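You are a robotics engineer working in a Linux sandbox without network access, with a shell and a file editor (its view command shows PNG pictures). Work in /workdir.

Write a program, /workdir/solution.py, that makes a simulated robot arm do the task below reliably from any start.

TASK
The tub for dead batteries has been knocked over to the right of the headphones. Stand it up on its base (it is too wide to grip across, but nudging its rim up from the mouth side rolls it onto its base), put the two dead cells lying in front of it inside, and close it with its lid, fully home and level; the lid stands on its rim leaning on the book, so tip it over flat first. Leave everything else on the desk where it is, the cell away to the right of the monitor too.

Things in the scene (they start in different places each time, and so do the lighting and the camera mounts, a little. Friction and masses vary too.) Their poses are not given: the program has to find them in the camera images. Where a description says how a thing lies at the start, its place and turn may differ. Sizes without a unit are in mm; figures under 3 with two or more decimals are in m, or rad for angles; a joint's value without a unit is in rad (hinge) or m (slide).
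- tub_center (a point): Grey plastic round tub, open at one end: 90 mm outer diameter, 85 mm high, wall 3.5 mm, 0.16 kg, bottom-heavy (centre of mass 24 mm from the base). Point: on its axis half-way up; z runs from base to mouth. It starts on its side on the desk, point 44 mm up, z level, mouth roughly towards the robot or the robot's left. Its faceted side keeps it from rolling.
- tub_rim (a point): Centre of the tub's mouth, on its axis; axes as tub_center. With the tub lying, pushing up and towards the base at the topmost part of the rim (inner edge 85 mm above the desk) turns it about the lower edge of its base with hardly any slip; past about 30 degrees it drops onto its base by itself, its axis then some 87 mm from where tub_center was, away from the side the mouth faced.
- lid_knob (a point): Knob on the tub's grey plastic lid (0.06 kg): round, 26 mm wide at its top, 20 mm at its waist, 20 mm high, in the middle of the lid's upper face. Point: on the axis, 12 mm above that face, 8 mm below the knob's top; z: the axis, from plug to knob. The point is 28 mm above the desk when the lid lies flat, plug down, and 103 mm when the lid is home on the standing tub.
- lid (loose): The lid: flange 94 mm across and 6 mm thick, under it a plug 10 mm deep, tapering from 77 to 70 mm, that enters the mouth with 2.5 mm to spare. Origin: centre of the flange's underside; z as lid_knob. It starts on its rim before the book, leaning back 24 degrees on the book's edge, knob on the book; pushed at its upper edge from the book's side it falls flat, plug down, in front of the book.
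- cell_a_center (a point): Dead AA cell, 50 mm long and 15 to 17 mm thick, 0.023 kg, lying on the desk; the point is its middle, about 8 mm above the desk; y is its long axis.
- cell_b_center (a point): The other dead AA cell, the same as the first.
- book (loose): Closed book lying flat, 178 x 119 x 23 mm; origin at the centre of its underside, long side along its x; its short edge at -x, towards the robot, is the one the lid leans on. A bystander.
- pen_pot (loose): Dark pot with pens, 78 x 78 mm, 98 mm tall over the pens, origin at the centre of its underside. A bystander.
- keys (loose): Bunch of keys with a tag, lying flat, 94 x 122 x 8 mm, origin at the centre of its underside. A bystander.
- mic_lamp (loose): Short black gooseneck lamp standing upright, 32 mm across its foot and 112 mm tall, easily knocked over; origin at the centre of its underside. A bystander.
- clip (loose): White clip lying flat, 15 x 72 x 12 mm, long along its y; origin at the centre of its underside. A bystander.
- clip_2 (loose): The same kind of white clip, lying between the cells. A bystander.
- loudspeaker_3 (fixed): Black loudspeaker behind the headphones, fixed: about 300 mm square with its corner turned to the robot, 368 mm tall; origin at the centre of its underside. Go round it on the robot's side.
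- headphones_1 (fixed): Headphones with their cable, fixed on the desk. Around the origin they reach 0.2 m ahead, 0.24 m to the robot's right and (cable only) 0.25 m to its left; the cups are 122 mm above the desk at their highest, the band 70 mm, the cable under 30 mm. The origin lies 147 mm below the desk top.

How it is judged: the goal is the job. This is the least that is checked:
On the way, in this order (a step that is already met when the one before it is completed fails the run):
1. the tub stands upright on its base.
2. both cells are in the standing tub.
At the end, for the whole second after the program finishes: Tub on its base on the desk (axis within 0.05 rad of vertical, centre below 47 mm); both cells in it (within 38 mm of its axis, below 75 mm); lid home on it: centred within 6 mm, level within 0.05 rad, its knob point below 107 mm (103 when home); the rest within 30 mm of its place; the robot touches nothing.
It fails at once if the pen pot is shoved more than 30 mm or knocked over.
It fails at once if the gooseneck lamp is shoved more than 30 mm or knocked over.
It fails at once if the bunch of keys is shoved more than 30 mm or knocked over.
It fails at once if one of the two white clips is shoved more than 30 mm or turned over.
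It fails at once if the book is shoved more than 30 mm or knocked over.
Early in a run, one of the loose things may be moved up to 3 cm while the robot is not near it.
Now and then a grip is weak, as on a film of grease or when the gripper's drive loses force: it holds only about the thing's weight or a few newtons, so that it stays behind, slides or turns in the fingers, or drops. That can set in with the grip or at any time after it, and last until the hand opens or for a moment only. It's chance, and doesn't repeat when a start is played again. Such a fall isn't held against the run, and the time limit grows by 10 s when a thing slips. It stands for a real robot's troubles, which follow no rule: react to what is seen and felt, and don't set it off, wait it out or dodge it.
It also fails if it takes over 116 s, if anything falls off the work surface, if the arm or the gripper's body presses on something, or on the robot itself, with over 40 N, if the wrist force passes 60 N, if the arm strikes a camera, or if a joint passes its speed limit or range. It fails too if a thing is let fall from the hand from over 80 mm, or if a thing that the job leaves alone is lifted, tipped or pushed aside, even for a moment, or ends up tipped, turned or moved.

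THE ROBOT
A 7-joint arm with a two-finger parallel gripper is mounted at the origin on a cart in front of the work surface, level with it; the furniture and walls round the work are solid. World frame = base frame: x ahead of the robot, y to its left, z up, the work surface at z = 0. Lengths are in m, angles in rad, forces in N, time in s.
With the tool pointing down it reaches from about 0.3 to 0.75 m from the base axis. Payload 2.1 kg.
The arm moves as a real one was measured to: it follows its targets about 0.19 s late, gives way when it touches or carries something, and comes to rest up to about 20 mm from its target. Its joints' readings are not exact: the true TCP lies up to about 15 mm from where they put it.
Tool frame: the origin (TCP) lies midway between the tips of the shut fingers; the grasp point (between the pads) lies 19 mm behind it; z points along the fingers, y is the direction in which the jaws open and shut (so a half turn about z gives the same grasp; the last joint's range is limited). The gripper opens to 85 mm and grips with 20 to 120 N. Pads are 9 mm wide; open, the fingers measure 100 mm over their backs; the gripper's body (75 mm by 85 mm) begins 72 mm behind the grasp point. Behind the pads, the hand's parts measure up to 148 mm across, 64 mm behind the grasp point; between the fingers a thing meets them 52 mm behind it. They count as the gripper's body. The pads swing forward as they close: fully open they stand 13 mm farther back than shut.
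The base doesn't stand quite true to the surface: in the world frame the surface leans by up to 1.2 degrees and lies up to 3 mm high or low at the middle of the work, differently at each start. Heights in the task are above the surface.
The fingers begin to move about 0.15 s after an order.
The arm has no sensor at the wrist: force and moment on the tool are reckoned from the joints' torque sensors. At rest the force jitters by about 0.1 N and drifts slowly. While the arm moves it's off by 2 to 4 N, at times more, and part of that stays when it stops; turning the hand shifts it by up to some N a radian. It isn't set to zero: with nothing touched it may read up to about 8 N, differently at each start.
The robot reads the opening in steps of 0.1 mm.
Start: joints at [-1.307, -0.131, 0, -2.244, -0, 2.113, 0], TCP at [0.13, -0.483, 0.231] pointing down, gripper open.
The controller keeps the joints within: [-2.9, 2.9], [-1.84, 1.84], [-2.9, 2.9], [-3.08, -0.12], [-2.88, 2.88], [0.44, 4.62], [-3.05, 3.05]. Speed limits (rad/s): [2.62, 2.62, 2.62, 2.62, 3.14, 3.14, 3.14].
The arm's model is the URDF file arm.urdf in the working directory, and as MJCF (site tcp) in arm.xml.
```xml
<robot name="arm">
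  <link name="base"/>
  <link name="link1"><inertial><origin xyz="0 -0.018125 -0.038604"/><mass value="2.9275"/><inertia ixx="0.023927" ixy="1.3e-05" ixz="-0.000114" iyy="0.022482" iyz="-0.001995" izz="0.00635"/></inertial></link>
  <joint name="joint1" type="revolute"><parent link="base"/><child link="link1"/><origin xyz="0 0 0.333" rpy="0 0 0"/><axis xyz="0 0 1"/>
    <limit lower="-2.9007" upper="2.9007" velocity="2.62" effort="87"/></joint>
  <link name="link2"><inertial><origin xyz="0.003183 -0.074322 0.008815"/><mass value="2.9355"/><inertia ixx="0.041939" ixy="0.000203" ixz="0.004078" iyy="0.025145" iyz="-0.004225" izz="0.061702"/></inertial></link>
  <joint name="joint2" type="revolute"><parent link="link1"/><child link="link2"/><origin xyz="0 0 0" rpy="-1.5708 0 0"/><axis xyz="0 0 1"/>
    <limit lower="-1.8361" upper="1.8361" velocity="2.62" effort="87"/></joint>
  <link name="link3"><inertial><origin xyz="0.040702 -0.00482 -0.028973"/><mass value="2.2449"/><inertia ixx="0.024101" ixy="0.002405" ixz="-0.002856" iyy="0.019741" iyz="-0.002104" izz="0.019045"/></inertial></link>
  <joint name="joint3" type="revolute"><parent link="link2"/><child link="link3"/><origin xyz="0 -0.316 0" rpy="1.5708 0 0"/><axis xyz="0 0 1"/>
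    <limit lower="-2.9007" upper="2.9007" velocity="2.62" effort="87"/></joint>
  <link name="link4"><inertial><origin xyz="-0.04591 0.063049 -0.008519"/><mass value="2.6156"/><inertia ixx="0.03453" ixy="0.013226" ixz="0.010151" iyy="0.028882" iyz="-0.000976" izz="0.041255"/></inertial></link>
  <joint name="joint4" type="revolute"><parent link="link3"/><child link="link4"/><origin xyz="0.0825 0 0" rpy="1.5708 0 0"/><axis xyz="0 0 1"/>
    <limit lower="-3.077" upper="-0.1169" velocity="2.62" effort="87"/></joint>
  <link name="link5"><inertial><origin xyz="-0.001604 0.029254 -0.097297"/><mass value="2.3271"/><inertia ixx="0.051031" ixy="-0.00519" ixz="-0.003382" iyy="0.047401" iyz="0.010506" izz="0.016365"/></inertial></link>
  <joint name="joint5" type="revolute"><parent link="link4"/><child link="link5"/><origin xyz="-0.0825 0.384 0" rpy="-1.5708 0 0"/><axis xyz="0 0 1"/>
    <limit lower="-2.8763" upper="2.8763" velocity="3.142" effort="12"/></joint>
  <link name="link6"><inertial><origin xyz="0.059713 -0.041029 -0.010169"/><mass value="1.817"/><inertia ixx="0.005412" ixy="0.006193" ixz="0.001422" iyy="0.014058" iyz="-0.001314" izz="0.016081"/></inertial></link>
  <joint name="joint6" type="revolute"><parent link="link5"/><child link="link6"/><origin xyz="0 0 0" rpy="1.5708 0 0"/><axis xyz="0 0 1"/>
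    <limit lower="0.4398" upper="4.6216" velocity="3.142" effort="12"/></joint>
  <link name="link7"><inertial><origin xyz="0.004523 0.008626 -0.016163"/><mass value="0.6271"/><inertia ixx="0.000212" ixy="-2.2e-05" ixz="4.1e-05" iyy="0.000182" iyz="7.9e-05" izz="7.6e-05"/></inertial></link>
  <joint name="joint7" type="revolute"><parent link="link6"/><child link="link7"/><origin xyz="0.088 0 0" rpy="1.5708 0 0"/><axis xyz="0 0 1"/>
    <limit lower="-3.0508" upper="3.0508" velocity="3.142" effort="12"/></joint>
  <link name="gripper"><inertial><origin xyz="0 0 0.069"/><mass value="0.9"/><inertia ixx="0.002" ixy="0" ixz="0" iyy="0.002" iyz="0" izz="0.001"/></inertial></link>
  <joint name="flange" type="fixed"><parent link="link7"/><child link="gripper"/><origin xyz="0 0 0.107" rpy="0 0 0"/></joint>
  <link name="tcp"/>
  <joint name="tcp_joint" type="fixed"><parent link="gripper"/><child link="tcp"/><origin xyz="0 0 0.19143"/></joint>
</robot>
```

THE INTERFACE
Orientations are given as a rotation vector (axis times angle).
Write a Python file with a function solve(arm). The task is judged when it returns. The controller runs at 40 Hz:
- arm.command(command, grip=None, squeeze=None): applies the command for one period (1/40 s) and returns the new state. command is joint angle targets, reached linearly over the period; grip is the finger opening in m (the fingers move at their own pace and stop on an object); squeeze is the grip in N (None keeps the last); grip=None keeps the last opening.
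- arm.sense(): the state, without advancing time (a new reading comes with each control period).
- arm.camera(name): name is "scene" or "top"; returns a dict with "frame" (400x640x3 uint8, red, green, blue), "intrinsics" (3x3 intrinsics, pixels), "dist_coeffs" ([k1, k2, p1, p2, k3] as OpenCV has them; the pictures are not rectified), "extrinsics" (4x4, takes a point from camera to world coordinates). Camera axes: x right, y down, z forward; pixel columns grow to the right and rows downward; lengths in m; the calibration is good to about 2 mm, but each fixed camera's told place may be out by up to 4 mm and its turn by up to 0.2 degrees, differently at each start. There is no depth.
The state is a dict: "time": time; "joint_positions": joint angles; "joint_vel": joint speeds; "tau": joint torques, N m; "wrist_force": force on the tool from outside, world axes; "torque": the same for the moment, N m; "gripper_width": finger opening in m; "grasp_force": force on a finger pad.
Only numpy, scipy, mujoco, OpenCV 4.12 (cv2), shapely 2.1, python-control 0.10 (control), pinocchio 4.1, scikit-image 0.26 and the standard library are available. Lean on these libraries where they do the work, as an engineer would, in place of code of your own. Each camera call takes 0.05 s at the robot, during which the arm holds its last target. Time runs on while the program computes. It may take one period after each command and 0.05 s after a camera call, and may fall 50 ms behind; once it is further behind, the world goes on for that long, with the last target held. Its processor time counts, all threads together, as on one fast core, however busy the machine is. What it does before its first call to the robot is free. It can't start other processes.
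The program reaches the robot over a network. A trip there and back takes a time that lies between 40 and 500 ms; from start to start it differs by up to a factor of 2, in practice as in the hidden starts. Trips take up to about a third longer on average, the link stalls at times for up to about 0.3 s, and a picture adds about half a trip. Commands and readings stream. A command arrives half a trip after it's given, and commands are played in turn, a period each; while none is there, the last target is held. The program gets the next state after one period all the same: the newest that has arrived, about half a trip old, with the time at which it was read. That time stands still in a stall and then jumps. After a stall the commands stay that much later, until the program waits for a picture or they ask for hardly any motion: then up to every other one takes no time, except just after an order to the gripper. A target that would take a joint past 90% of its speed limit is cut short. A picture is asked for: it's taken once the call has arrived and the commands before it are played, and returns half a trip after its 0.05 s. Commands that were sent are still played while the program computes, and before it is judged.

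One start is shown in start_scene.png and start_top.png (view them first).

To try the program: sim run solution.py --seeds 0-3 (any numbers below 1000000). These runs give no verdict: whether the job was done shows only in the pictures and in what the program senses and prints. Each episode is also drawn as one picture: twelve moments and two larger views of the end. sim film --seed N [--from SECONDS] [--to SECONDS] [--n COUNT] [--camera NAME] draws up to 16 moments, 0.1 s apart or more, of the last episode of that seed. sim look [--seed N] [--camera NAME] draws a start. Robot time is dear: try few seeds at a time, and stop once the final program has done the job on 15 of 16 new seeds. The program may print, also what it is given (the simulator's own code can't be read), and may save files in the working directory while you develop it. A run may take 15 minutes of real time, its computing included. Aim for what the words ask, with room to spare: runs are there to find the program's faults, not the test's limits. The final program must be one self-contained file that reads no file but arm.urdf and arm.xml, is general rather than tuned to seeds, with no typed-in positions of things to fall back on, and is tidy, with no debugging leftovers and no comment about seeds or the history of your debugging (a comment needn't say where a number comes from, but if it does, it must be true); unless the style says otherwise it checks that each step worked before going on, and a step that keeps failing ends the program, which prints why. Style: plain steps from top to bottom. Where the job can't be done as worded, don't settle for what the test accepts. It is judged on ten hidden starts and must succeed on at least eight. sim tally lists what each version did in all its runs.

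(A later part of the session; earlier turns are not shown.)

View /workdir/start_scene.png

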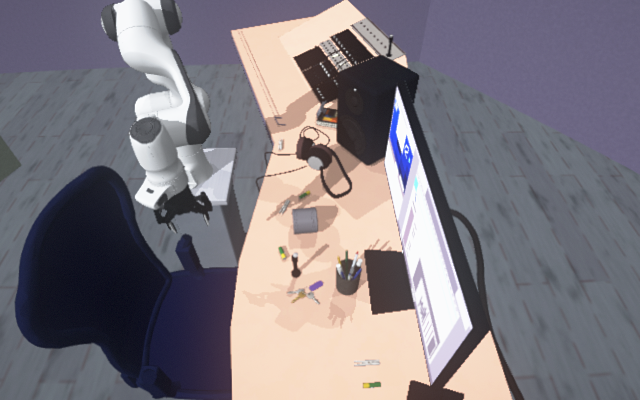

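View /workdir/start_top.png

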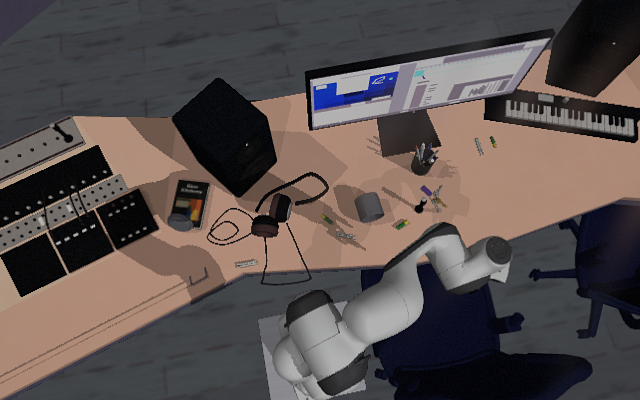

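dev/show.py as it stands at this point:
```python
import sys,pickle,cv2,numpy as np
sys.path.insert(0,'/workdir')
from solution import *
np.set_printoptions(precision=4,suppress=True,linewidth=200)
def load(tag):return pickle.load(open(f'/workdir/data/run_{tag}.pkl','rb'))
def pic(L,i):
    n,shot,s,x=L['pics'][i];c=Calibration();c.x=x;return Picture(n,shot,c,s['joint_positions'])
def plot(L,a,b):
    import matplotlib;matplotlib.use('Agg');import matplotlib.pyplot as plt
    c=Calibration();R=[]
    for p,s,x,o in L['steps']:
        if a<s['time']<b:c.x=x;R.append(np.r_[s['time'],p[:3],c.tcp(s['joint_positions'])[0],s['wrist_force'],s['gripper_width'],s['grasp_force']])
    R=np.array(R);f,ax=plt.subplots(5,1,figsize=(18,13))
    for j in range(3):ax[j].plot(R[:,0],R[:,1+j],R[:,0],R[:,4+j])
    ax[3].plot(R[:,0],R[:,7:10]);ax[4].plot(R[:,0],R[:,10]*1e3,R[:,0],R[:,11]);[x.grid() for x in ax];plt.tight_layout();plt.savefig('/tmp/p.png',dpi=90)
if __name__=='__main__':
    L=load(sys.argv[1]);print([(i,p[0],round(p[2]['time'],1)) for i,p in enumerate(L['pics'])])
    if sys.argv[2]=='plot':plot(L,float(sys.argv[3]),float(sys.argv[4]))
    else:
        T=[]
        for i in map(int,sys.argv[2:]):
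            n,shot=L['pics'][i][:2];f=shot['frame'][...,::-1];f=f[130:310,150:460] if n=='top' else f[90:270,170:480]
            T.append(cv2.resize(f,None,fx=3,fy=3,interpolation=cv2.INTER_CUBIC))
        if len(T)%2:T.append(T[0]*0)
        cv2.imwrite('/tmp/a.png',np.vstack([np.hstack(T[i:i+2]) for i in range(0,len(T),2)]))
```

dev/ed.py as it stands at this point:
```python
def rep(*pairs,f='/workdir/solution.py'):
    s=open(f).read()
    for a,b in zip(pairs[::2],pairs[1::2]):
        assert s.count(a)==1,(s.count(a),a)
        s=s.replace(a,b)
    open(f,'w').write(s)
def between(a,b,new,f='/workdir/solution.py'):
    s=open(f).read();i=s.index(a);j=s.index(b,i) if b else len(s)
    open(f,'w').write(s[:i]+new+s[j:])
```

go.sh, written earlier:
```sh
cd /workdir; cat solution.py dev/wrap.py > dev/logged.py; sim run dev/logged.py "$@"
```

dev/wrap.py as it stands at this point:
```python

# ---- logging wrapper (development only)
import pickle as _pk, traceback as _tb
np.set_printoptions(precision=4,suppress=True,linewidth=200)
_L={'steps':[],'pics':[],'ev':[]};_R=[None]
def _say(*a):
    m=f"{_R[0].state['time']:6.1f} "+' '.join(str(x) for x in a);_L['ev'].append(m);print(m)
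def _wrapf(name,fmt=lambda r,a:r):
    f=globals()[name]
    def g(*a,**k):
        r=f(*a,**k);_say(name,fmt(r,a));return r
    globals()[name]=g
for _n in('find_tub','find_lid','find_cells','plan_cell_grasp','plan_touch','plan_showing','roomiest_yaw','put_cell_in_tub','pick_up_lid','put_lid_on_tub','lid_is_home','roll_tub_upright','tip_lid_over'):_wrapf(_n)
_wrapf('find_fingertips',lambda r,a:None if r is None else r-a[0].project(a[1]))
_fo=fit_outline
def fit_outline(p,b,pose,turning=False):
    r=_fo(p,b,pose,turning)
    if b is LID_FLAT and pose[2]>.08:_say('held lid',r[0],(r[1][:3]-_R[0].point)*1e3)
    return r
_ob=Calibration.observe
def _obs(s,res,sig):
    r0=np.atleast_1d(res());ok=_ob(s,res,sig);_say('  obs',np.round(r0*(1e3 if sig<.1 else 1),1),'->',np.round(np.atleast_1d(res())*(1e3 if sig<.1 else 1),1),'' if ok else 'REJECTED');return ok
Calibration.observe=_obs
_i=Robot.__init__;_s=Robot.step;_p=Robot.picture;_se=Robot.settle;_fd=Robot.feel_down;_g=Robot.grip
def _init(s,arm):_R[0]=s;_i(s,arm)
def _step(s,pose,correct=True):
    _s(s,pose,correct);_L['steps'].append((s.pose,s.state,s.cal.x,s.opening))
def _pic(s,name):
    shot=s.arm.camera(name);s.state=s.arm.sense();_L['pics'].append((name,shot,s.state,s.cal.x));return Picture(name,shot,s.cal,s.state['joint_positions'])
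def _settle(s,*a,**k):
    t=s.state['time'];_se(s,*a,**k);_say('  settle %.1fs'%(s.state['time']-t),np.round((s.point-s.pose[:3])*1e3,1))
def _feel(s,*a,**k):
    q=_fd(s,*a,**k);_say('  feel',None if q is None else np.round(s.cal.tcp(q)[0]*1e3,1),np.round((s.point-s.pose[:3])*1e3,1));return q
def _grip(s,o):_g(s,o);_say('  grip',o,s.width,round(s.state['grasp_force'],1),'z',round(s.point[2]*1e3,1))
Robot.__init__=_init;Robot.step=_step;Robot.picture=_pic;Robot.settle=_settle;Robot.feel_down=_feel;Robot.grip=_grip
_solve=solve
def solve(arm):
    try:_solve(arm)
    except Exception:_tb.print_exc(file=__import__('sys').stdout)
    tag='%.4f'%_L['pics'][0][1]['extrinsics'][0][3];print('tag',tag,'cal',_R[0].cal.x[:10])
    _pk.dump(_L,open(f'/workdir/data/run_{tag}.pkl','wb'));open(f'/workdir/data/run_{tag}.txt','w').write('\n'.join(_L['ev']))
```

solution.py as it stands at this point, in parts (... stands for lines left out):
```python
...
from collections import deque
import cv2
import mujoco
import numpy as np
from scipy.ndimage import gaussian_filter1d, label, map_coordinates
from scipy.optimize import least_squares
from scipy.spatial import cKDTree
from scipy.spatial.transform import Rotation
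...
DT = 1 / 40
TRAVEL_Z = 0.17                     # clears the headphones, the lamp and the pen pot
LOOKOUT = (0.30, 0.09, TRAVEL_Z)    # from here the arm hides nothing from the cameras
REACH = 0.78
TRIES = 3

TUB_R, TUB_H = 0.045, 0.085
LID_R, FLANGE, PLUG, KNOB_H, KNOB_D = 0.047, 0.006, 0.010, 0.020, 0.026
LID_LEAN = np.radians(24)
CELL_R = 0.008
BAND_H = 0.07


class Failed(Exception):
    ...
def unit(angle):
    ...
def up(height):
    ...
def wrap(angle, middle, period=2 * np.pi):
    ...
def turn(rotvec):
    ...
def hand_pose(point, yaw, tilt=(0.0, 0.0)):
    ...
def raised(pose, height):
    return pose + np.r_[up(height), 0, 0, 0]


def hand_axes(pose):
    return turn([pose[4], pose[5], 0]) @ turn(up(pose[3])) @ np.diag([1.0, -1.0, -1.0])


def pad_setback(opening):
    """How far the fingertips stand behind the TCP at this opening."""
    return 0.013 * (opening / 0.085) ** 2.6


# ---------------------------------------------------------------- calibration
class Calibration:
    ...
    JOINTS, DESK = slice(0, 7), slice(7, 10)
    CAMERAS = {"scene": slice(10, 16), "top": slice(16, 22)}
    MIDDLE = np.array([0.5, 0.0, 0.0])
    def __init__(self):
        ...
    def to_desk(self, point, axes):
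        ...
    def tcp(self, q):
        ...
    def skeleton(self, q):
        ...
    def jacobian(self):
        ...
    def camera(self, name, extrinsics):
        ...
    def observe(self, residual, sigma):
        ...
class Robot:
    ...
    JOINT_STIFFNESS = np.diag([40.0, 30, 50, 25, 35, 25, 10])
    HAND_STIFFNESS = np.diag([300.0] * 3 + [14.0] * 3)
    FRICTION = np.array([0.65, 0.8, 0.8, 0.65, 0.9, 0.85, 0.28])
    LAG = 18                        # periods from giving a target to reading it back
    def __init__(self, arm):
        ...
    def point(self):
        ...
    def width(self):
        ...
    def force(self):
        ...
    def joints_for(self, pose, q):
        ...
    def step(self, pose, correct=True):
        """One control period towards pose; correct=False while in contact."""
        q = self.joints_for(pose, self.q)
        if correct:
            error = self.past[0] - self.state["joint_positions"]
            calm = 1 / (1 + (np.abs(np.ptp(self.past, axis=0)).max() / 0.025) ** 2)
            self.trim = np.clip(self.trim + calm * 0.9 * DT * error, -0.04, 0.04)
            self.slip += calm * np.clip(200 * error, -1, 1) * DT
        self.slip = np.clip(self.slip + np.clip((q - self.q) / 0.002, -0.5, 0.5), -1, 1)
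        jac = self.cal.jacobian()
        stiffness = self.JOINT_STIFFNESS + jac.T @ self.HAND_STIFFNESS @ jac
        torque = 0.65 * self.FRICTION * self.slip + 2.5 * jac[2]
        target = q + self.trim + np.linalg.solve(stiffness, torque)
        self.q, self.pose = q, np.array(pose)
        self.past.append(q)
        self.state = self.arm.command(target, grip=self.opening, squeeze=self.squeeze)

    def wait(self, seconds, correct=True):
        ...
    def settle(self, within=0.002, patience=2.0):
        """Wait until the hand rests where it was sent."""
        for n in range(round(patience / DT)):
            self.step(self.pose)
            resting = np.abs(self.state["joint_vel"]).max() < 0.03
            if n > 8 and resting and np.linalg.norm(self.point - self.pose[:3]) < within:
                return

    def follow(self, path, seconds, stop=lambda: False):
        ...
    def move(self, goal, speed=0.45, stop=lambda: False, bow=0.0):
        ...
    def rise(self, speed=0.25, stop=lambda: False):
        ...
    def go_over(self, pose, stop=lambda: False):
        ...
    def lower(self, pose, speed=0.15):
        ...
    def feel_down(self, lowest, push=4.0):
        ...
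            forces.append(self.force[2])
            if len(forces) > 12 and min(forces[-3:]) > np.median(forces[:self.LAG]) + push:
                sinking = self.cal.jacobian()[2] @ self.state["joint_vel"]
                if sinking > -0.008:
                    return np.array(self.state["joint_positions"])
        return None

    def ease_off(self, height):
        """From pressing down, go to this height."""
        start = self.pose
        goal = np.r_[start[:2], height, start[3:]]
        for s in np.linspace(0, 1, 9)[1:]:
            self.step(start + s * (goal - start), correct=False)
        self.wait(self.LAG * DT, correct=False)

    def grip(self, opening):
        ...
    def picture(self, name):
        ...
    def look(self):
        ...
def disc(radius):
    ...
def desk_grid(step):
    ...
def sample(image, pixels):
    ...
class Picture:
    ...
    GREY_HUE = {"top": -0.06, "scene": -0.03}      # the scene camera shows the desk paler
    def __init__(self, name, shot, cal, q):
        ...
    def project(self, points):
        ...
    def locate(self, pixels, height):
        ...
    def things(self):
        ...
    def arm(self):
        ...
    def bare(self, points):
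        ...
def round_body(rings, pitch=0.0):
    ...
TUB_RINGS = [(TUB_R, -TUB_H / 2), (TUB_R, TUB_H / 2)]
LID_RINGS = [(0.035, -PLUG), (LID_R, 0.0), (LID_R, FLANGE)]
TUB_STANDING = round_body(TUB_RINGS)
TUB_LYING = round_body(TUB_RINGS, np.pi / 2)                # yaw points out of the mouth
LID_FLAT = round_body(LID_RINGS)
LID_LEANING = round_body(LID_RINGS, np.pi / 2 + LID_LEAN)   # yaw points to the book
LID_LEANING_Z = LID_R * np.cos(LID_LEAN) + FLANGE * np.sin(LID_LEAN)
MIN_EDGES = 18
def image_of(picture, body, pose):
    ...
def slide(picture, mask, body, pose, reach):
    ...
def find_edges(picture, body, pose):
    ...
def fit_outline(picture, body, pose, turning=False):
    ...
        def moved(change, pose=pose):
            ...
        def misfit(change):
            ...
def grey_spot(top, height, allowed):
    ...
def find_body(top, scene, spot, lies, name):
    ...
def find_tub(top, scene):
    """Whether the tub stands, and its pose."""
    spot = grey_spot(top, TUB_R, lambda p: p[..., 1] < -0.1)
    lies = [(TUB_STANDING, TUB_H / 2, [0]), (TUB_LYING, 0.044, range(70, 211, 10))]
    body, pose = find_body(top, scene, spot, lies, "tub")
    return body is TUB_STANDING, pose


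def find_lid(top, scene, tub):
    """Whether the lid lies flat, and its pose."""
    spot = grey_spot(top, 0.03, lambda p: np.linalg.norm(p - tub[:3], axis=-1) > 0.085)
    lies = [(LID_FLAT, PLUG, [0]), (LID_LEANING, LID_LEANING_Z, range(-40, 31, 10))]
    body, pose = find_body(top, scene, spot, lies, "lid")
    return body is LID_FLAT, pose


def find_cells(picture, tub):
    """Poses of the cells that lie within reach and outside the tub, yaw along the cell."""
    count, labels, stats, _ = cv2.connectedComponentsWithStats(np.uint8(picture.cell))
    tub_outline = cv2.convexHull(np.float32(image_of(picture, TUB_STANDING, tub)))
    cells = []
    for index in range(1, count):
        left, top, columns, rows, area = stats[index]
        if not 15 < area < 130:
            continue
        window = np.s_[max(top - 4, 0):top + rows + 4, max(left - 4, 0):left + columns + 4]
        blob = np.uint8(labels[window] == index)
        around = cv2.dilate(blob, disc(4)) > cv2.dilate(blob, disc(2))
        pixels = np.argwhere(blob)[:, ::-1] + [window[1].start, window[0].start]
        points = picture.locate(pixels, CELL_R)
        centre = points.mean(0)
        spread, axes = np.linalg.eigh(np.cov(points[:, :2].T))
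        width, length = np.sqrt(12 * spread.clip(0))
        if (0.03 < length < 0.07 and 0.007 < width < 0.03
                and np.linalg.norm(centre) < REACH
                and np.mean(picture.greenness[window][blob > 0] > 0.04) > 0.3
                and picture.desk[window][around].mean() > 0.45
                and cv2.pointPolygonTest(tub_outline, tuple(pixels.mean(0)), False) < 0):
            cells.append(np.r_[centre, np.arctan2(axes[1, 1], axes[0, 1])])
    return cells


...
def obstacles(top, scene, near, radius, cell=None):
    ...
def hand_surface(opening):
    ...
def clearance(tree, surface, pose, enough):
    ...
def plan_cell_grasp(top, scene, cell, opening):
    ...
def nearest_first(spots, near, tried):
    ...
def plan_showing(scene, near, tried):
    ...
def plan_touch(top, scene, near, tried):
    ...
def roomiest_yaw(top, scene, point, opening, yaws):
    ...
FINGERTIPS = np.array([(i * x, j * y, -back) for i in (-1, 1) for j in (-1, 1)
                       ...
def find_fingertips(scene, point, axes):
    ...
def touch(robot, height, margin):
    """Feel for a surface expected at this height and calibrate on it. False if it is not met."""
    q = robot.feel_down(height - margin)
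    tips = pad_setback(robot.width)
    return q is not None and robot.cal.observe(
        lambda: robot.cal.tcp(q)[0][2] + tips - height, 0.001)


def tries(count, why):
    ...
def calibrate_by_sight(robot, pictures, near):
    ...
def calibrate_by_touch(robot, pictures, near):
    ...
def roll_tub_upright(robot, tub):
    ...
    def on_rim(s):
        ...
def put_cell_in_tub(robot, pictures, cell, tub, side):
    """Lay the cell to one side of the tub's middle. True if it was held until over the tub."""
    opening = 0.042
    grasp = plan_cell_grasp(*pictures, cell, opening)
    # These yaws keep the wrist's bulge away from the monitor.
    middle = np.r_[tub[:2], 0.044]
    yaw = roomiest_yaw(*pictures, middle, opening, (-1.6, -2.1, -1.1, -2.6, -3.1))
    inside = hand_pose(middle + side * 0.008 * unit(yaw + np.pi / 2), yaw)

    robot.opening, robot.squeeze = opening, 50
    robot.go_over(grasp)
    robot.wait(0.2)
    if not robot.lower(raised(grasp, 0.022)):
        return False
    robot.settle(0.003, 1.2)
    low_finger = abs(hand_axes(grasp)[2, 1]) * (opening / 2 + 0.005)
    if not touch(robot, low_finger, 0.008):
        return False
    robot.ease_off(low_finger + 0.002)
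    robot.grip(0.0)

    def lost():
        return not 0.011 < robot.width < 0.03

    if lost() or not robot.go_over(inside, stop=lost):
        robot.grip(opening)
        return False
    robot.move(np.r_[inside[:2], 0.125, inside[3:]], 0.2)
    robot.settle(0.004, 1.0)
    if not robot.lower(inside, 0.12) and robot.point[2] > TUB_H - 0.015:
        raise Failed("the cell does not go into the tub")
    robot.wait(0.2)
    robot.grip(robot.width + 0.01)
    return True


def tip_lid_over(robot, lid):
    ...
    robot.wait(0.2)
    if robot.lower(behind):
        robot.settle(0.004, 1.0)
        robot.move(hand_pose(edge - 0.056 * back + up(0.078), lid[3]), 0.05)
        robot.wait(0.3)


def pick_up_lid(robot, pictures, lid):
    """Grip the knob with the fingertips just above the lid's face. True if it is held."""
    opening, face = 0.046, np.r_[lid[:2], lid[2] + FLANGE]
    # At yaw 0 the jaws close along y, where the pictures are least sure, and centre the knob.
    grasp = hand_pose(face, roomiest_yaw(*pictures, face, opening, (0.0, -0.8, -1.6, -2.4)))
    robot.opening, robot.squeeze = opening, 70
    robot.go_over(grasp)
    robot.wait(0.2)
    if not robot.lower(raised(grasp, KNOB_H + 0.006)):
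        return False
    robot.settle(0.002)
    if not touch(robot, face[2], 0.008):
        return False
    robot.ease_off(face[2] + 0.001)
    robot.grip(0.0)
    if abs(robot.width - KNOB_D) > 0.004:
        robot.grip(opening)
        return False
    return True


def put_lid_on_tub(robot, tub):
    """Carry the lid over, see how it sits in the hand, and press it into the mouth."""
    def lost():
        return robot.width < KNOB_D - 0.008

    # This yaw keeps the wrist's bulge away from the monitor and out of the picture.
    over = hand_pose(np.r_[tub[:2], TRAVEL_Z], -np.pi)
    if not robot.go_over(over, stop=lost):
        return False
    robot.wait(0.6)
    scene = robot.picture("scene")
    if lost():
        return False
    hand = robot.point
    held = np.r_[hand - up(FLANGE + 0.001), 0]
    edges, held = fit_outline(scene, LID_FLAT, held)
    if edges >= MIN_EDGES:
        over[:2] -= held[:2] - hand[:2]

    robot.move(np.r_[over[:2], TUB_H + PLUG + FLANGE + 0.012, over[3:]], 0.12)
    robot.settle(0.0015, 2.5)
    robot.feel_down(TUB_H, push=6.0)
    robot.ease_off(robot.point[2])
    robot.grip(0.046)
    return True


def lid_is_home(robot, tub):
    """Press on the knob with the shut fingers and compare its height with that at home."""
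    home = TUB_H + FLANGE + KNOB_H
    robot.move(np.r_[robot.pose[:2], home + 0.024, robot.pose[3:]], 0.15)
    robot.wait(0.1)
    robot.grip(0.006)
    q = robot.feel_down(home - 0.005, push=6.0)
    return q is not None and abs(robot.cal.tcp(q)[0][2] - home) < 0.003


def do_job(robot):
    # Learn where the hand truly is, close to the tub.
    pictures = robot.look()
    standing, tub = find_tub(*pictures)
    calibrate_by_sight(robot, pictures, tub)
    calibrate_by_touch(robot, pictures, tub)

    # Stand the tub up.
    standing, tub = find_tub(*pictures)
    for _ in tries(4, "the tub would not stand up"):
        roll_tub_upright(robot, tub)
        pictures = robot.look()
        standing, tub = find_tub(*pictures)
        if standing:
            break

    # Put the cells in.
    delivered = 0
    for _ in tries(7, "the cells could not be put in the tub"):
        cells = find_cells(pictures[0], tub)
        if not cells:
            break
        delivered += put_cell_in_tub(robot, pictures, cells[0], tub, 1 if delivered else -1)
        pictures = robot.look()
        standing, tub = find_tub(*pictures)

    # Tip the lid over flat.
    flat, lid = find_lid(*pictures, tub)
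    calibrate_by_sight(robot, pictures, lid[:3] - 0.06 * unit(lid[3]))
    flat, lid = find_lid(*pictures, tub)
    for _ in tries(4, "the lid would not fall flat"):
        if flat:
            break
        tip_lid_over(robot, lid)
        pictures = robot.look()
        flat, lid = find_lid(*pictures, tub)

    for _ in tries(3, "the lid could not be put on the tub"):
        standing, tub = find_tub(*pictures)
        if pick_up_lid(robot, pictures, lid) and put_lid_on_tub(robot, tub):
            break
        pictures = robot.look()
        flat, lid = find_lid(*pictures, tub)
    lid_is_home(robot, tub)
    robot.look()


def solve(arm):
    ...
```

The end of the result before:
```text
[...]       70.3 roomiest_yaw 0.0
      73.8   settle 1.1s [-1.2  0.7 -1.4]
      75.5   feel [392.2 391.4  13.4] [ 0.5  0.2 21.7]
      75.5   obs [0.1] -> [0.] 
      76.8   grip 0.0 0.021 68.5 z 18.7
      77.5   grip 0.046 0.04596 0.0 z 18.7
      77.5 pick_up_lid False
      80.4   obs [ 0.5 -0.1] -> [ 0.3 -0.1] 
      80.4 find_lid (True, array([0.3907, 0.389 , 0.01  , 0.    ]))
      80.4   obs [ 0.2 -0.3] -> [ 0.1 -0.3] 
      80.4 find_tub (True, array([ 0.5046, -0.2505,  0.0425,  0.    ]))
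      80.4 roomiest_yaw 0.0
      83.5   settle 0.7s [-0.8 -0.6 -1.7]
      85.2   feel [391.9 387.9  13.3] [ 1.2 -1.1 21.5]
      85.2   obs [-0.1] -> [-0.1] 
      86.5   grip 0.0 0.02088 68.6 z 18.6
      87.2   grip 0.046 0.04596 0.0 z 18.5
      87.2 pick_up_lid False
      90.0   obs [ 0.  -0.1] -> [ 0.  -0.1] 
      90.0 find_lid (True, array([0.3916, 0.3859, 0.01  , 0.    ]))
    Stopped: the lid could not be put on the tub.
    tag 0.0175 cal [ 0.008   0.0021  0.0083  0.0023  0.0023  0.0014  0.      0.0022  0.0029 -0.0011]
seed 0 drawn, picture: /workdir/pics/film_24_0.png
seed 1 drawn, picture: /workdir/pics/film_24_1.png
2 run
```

```bash
cd /workdir/dev; python - <<'E'
from show import *
for tag in('-0.0114','0.0175'):
    L=load(tag);t,s=pic(L,0),pic(L,1);st,tub=find_tub(t,s)
    for i in range(1,6):
        if L['pics'][i][0]=='scene':
            p=Picture('scene',L['pics'][i][1],t.cal,s.q);print(i,round(L['pics'][i][2]['time'],1),slide(p,p.grey,TUB_LYING,tub,12))
plot(load('-0.0114'),22,49)
E
```

View /tmp/p.png

View /workdir/pics/film_24_1.png

```text
1 2.6 (0.833773136138916, array([ 0.4846, -0.2758,  0.044 ,  2.6914]))
2 4.7 (0.7955145239830017, array([ 0.4848, -0.2711,  0.044 ,  2.6914]))
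3 11.5 (0.8324538469314575, array([ 0.496 , -0.2623,  0.044 ,  2.6914]))
5 13.4 (0.8324538469314575, array([ 0.496 , -0.2623,  0.044 ,  2.6914]))
1 2.7 (0.884194016456604, array([ 0.4067, -0.2275,  0.044 ,  3.2002]))
2 4.9 (0.8935837149620056, array([ 0.4067, -0.2275,  0.044 ,  3.2002]))
3 10.8 (0.9014084339141846, array([ 0.3996, -0.2461,  0.044 ,  3.2002]))
5 13.0 (0.9029734134674072, array([ 0.3996, -0.2461,  0.044 ,  3.2002]))
```

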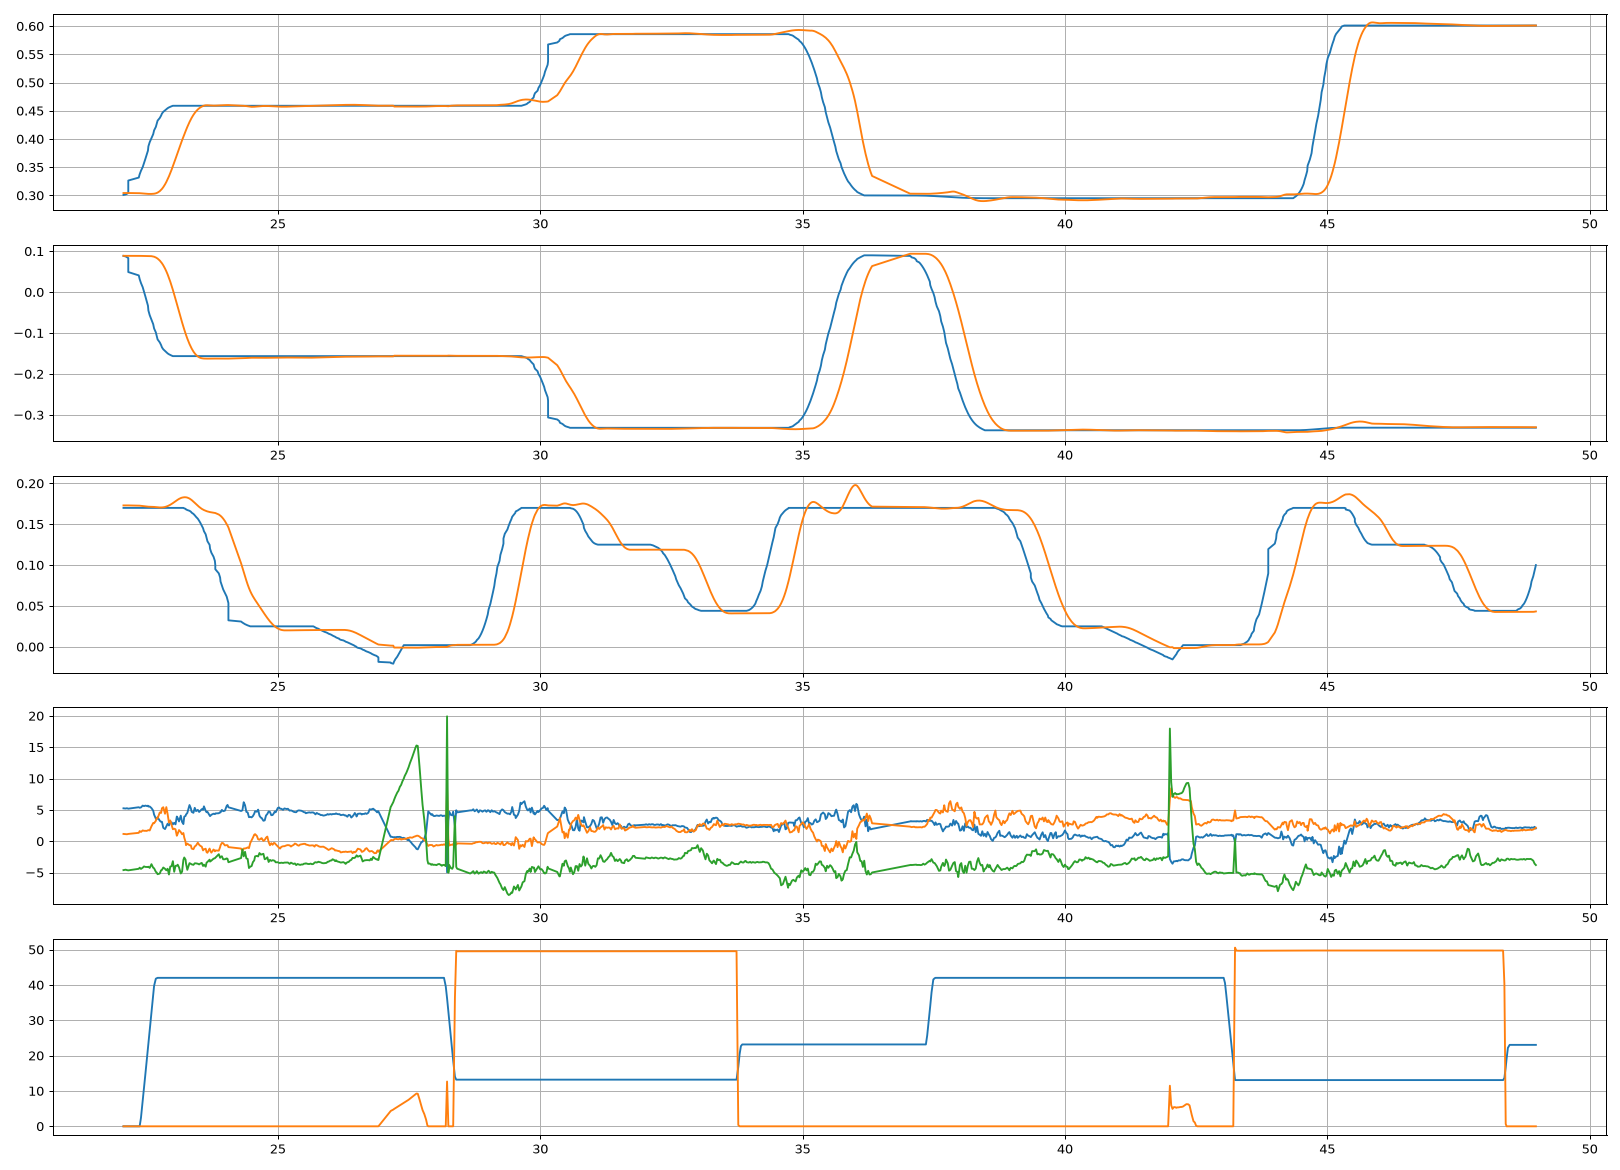

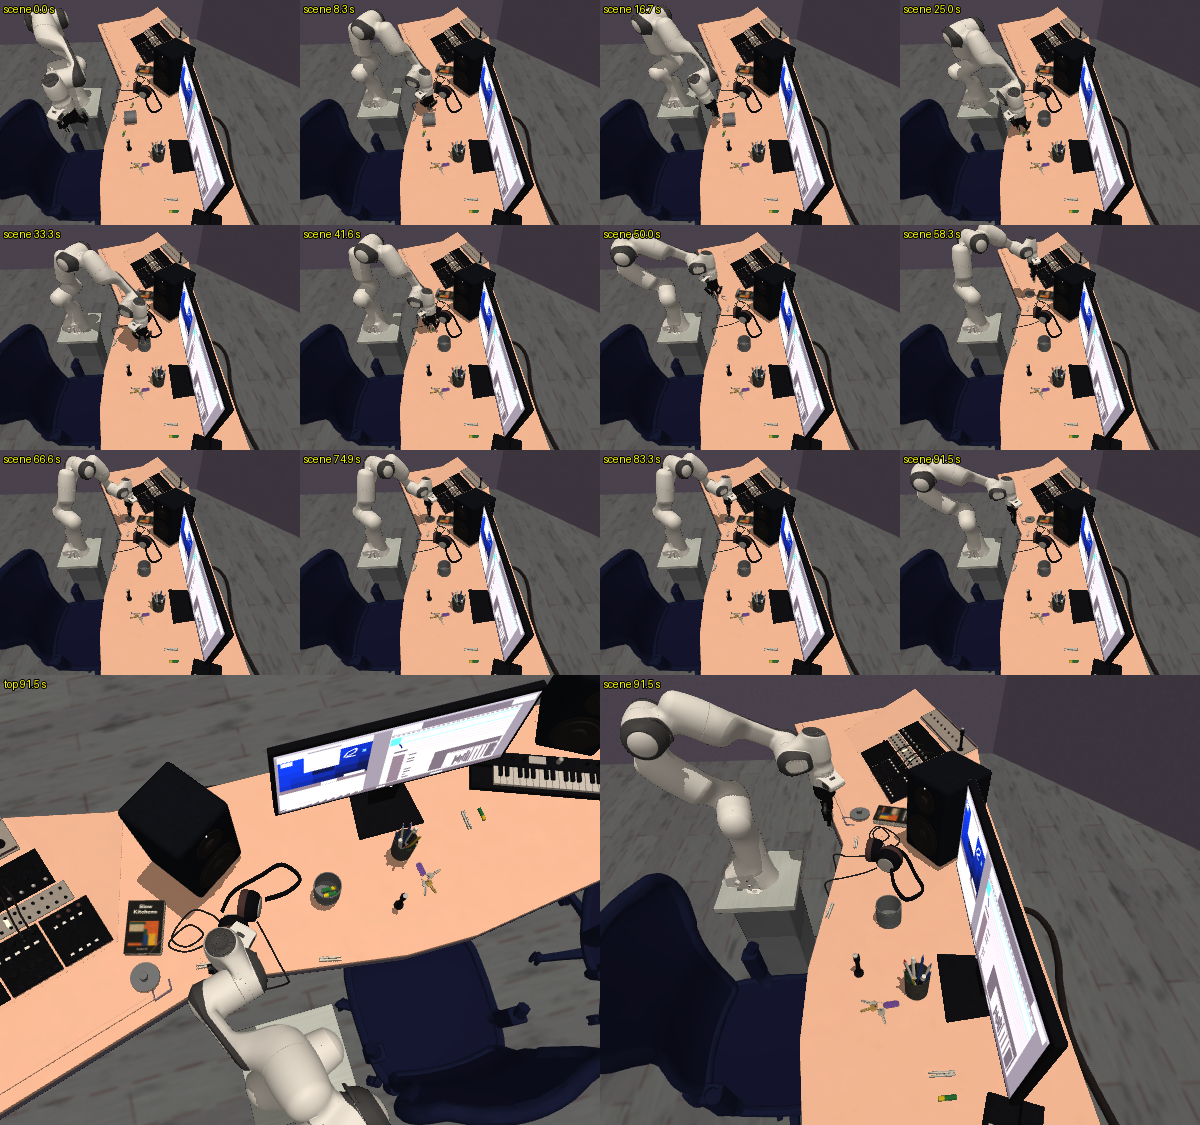

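```bash
cd /workdir/dev; python - <<'E'
from ed import *
between('def pad_setback','# ------','')
rep('KNOB_H, KNOB_D = 0.047, 0.006, 0.010, 0.020, 0.026','KNOB_H = 0.047, 0.006, 0.010, 0.020',
'np.clip(200 * error, -1, 1) * DT','np.clip(500 * error, -2.5, 2.5) * DT',
'"""Wait until the hand rests where it was sent."""','"""Wait until the hand rests at the x and y it was sent to."""',
'np.linalg.norm(self.point - self.pose[:3]) < within','np.linalg.norm(self.point[:2] - self.pose[:2]) < within',
'''    tips = pad_setback(robot.width)
    return q is not None and robot.cal.observe(
        lambda: robot.cal.tcp(q)[0][2] + tips - height, 0.001)
''','''    return q is not None and robot.cal.observe(lambda: robot.cal.tcp(q)[0][2] - height, 0.001)
''','robot.ease_off(low_finger + 0.002)','robot.ease_off(0.0035)',
'not 0.011 < robot.width < 0.03','not 0.009 < robot.width < 0.03')
between('    def ease_off','    def grip','''    def ease_off(self, gap):
        """Stop pressing down and hover this far above what was touched."""
        start, touched = self.pose, self.point[2]
        for s in np.linspace(0, 1, 7)[1:]:
            self.step(raised(start, s * (touched + gap - start[2])), correct=False)
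        for n in range(30):
            self.step(self.pose, correct=n > self.LAG)
            if n > 5 and self.point[2] > touched + gap / 3:
                return

''')
between('def find_lid','def find_cells','''def find_lid(top, scene, tub):
    """Whether the lid lies flat, and its pose. It may lie on the desk or on the tub."""
    spot = grey_spot(top, 0.03, lambda p: np.linalg.norm(p - tub[:3], axis=-1) > 0.085)
    lies = [(LID_FLAT, PLUG, [0]), (LID_LEANING, LID_LEANING_Z, range(-40, 31, 10))]
    body, pose = find_body(top, scene, spot, lies, "lid")
    return body is LID_FLAT, pose


''')
between('def pick_up_lid','def do_job','''def pick_up_lid(robot, pictures, lid):
    """Grip the knob with the fingertips just above the lid's face. True if it is held."""
    opening, face = 0.046, np.r_[lid[:2], lid[2] + FLANGE]
    # At yaw 0 the jaws close along y, where the pictures are least sure, and centre the knob.
    grasp = hand_pose(face, roomiest_yaw(*pictures, face, opening, (0.0, -0.8, -1.6, -2.4)))
    robot.opening, robot.squeeze = opening, 70
    robot.go_over(grasp)
    robot.wait(0.2)
    if not robot.lower(raised(grasp, KNOB_H + 0.006)):
        return False
    robot.settle(0.002)
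    if robot.feel_down(face[2] - 0.008) is None:
        return False
    robot.ease_off(0.002)
    robot.grip(0.0)
    if not 0.016 < robot.width < 0.03:
        robot.grip(opening)
        return False
    return True


def put_lid_on_tub(robot, tub):
    """Carry the lid over, see how it sits in the hand, and press it into the mouth."""
    def lost():
        return robot.width < 0.012

    # This yaw keeps the wrist's bulge away from the monitor and out of the picture.
    over = hand_pose(np.r_[tub[:2], TRAVEL_Z], -np.pi)
    if not robot.go_over(over, stop=lost):
        return False
    robot.wait(0.6)
    scene = robot.picture("scene")
    if lost():
        return False
    hand = robot.point
    held = np.r_[hand - up(FLANGE + 0.002), 0]
    edges, held = fit_outline(scene, LID_FLAT, held)
    if edges >= MIN_EDGES:
        over[:2] -= held[:2] - hand[:2]

    robot.move(np.r_[over[:2], TUB_H + PLUG + FLANGE + 0.014, over[3:]], 0.12)
    robot.settle(0.0015, 2.5)
    robot.feel_down(TUB_H, push=6.0)
    robot.ease_off(0.0)
    robot.grip(0.046)
    return True


def lid_is_home(robot, tub):
    """Press on the knob with the shut fingers and compare its height with that at home."""
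    home = TUB_H + FLANGE + KNOB_H
    robot.move(np.r_[robot.pose[:2], home + 0.024, robot.pose[3:]], 0.15)
    robot.wait(0.1)
    robot.grip(0.0)
    q = robot.feel_down(home - 0.005, push=6.0)
    return q is not None and abs(robot.cal.tcp(q)[0][2] - home) < 0.003


''')
rep("""    _s(s,pose,correct);_L""","""    _s(s,pose,correct);_L""","if b is LID_FLAT and pose[2]>.08:_say('held lid',r[0],(r[1][:3]-_R[0].point)*1e3)","if b is LID_FLAT and pose[2]>.08:_say('held lid',r[0],(r[1][:3]-_R[0].point)*1e3)",f='wrap.py')
E
sh go.sh --seeds 2-4 --film | grep -v "find_tub (True\|roomiest"
```

```text
seed 2: ran (35.38 s, 0.33 s of it while the program computed)
  peaks (forces smoothed over 0.04 s; joint_speed as a share of its limit): {'wrist_N': 13.09, 'joint_speed': 0.79}
  printed:
       2.6   obs [4.2 0.3] -> [0.2 0. ] 
       2.6 find_tub (False, array([ 0.4903, -0.3755,  0.044 ,  2.0395]))
       2.6 plan_showing [ 0.52   -0.35    0.145  -1.5708  0.      0.    ]
       5.0 find_fingertips [ 1.25 -3.75]
       5.0   obs [-1.2  3.8] -> [0.  0.1] 
       5.0 plan_touch [ 0.58  -0.335  0.    -2.8    0.     0.   ]
       9.2   feel [ 577.  -331.     1.7] [-3.   4.  19.4]
       9.2   obs [1.7] -> [0.1] 
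       9.2   obs [0.2 0.3] -> [0.1 0.1] 
       9.2 find_tub (False, array([ 0.4912, -0.379 ,  0.044 ,  2.0378]))
      16.3 roll_tub_upright None
      19.4   obs [ 1.8 -2.2] -> [ 1.1 -1.2] 
      19.4 find_cells [array([ 0.4603, -0.1231,  0.008 ,  0.794 ]), array([ 0.3688, -0.2319,  0.008 ,  1.7912])]
      19.4 plan_cell_grasp [ 0.4603 -0.1231  0.003  -2.3476  0.      0.    ]
      22.7   settle 0.8s [-0.1 -3.  -4.2]
      24.0   feel [ 462.  -122.7    0.2] [ 1.8  0.5 14.9]
      24.0   obs [0.2] -> [0.1] 
      25.3   grip 0.0 0.0132 49.8 z 3.6
      28.7   settle 0.5s [ 1.7 -0.4 -2.3]
      30.5   grip 0.0232 0.02316 0.0 z 43.1
      30.5 put_cell_in_tub True
      33.9   obs [ 0.8 -1.4] -> [ 0.6 -1. ] 
      33.9 find_cells [array([ 0.3688, -0.2313,  0.008 ,  1.7789])]
    Stopped: there is no room for the fingers around a cell.
    tag -0.0310 cal [ 0.0069 -0.0066  0.0072  0.0003  0.0021 -0.0028 -0.      0.0014  0.0044  0.0007]
seed 3: ran (84.73 s, 0.62 s of it while the program computed)
  peaks (forces smoothed over 0.04 s; joint_speed as a share of its limit): {'wrist_N': 16.09, 'joint_speed': 0.79}
  printed:
       2.7   obs [-2.9  4.4] -> [-0.1  0.1] 
       2.7 find_tub (False, array([ 0.4434, -0.3358,  0.044 ,  2.5859]))
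       2.7 plan_showing [ 0.46   -0.32    0.145  -1.5708  0.      0.    ]
       5.1 find_fingertips [ 1.25 -1.25]
       5.1   obs [-1.2  1.2] -> [-0.  0.] 
       5.1 plan_touch [ 0.475 -0.245  0.    -2.2    0.     0.   ]
       9.0   feel [ 472.2 -241.6   -2. ] [-2.8  3.4 18. ]
       9.0   obs [-2.] -> [-0.1] 
       9.0   obs [-0.   0.1] -> [-0.   0.1] 
       9.0 find_tub (False, array([ 0.4429, -0.3362,  0.044 ,  2.5861]))
      11.7 roll_tub_upright None
      13.9   obs [-0.2  0.6] -> [-0.1  0.4] 
      13.9 find_tub (False, array([ 0.4229, -0.3358,  0.044 ,  2.5923]))
      20.1 roll_tub_upright None
      22.9   obs [ 2.6 -4.1] -> [ 1.6 -2. ] 
      22.9 find_cells [array([ 0.4294, -0.1089,  0.008 ,  2.136 ]), array([ 0.3724, -0.2363,  0.008 ,  1.3321])]
      22.9 plan_cell_grasp [ 0.4294 -0.1089  0.003  -1.0056 -0.      0.    ]
      26.9   settle 1.0s [ 0.2 -2.8 -0.4]
      28.3   feel [ 430.  -108.7   -1.9] [ 0.6  0.2 16.6]
      28.3   obs [-1.9] -> [-0.8] 
      29.6   grip 0.0 0.0132 49.7 z 2.9
      32.6   settle 0.5s [-0.1  0.  -2.2]
      34.4   grip 0.0232 0.02316 0.0 z 41.4
      34.4 put_cell_in_tub True
      37.6   obs [ 1.3 -2.2] -> [ 1.  -1.5] 
      37.6 find_cells [array([ 0.3728, -0.2365,  0.008 ,  1.3311])]
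      37.6 plan_cell_grasp [ 0.3728 -0.2365  0.003  -1.8105  0.      0.    ]
      40.9   settle 0.6s [-2.8 -0.9 -2.5]
      42.3   feel [ 372.5 -237.3   -1.9] [-0.2 -0.8 16.6]
      42.3   obs [-1.9] -> [-0.8] 
      43.7   grip 0.0 0.0132 49.5 z 2.4
      46.5   settle 0.5s [ 2.7  2.7 -2.6]
      48.3   grip 0.0232 0.02316 0.0 z 41.7
      48.3 put_cell_in_tub True
      51.5   obs [ 1.2 -1.6] -> [ 1.  -1.2] 
      51.5 find_cells []
      51.5 find_lid (False, array([ 0.5088,  0.3609,  0.0454, -0.2338]))
      51.5 plan_showing [ 0.445   0.37    0.145  -1.5708  0.      0.    ]
      53.6 find_fingertips [-2.   0.5]
      53.6   obs [ 2.  -0.5] -> [ 0.2 -0. ] 
      53.6 find_lid (False, array([ 0.5111,  0.3654,  0.0454, -0.2338]))
      56.9   settle 0.4s [-0.  -2.3 -1.3]
      59.1 tip_lid_over None
      61.8   obs [-0.5 -3.7] -> [-0.3 -0.2] 
      61.8 find_lid (True, array([0.4389, 0.389 , 0.01  , 0.    ]))
      61.8   obs [ 0.9 -0.5] -> [ 0.7 -0.4] 
      66.1   settle 1.3s [-1.8  0.7  1.2]
      67.6   feel [439.7 388.7  16.6] [ 0.7 -0.2 21.1]
      68.9   grip 0.0 0.02172 68.6 z 20.2
      68.9 pick_up_lid True
      72.8 held lid 50 [ 1.6439  1.6875 -8.    ]
      74.5   settle 0.8s [-0.8 -1.2 -2.8]
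      76.0   feel [ 518.7 -381.6   91.3] [ 0.7 -1.2 23.6]
      77.2   grip 0.046 0.04596 0.0 z 93.3
      77.2 put_lid_on_tub True
      78.7   grip 0.0 0.0 0.0 z 139.9
      80.2   feel [ 517.6 -380.9  110.8] [-0.4 -0.5 20.8]
      80.2 lid_is_home True
    tag -0.0425 cal [ 0.007  -0.0029  0.0073  0.0012  0.002   0.0011  0.     -0.0019  0.0297  0.0024]
seed 4: ran (25.75 s, 0.24 s of it while the program computed)
  peaks (forces smoothed over 0.04 s; joint_speed as a share of its limit): {'wrist_N': 10.93, 'joint_speed': 0.79}
  printed:
       2.8   obs [-1.2 -1.7] -> [-0.1 -0. ] 
       2.8 find_tub (False, array([ 0.5191, -0.3783,  0.044 ,  1.7652]))
       2.8 plan_showing [ 0.49   -0.35    0.145  -1.5708  0.      0.    ]
       5.4 find_fingertips [-0.75 -2.5 ]
       5.4   obs [0.8 2.5] -> [0.1 0.1] 
       5.4 plan_touch [ 0.595 -0.305  0.    -2.2    0.     0.   ]
       9.1   feel [ 594.3 -305.     4.3] [-0.7  0.  16.8]
       9.1   obs [4.3] -> [0.2] 
       9.1   obs [-0.1  0.2] -> [-0.1  0.1] 
       9.1 find_tub (False, array([ 0.5215, -0.3822,  0.044 ,  1.7656]))
      12.4 roll_tub_upright None
      14.9   obs [0.2 0. ] -> [0.1 0. ] 
      14.9 find_tub (False, array([ 0.5127, -0.3662,  0.044 ,  1.7674]))
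      21.3 roll_tub_upright None
    Stopped: the tub is not to be seen.
    tag 0.0113 cal [ 0.0042 -0.0006  0.0044 -0.0048  0.0012 -0.0045  0.     -0.0021  0.0011  0.0001]
seed 2 drawn, picture: /workdir/pics/film_27_2.png
seed 3 drawn, picture: /workdir/pics/film_27_3.png
seed 4 drawn, picture: /workdir/pics/film_27_4.png
3 run
```

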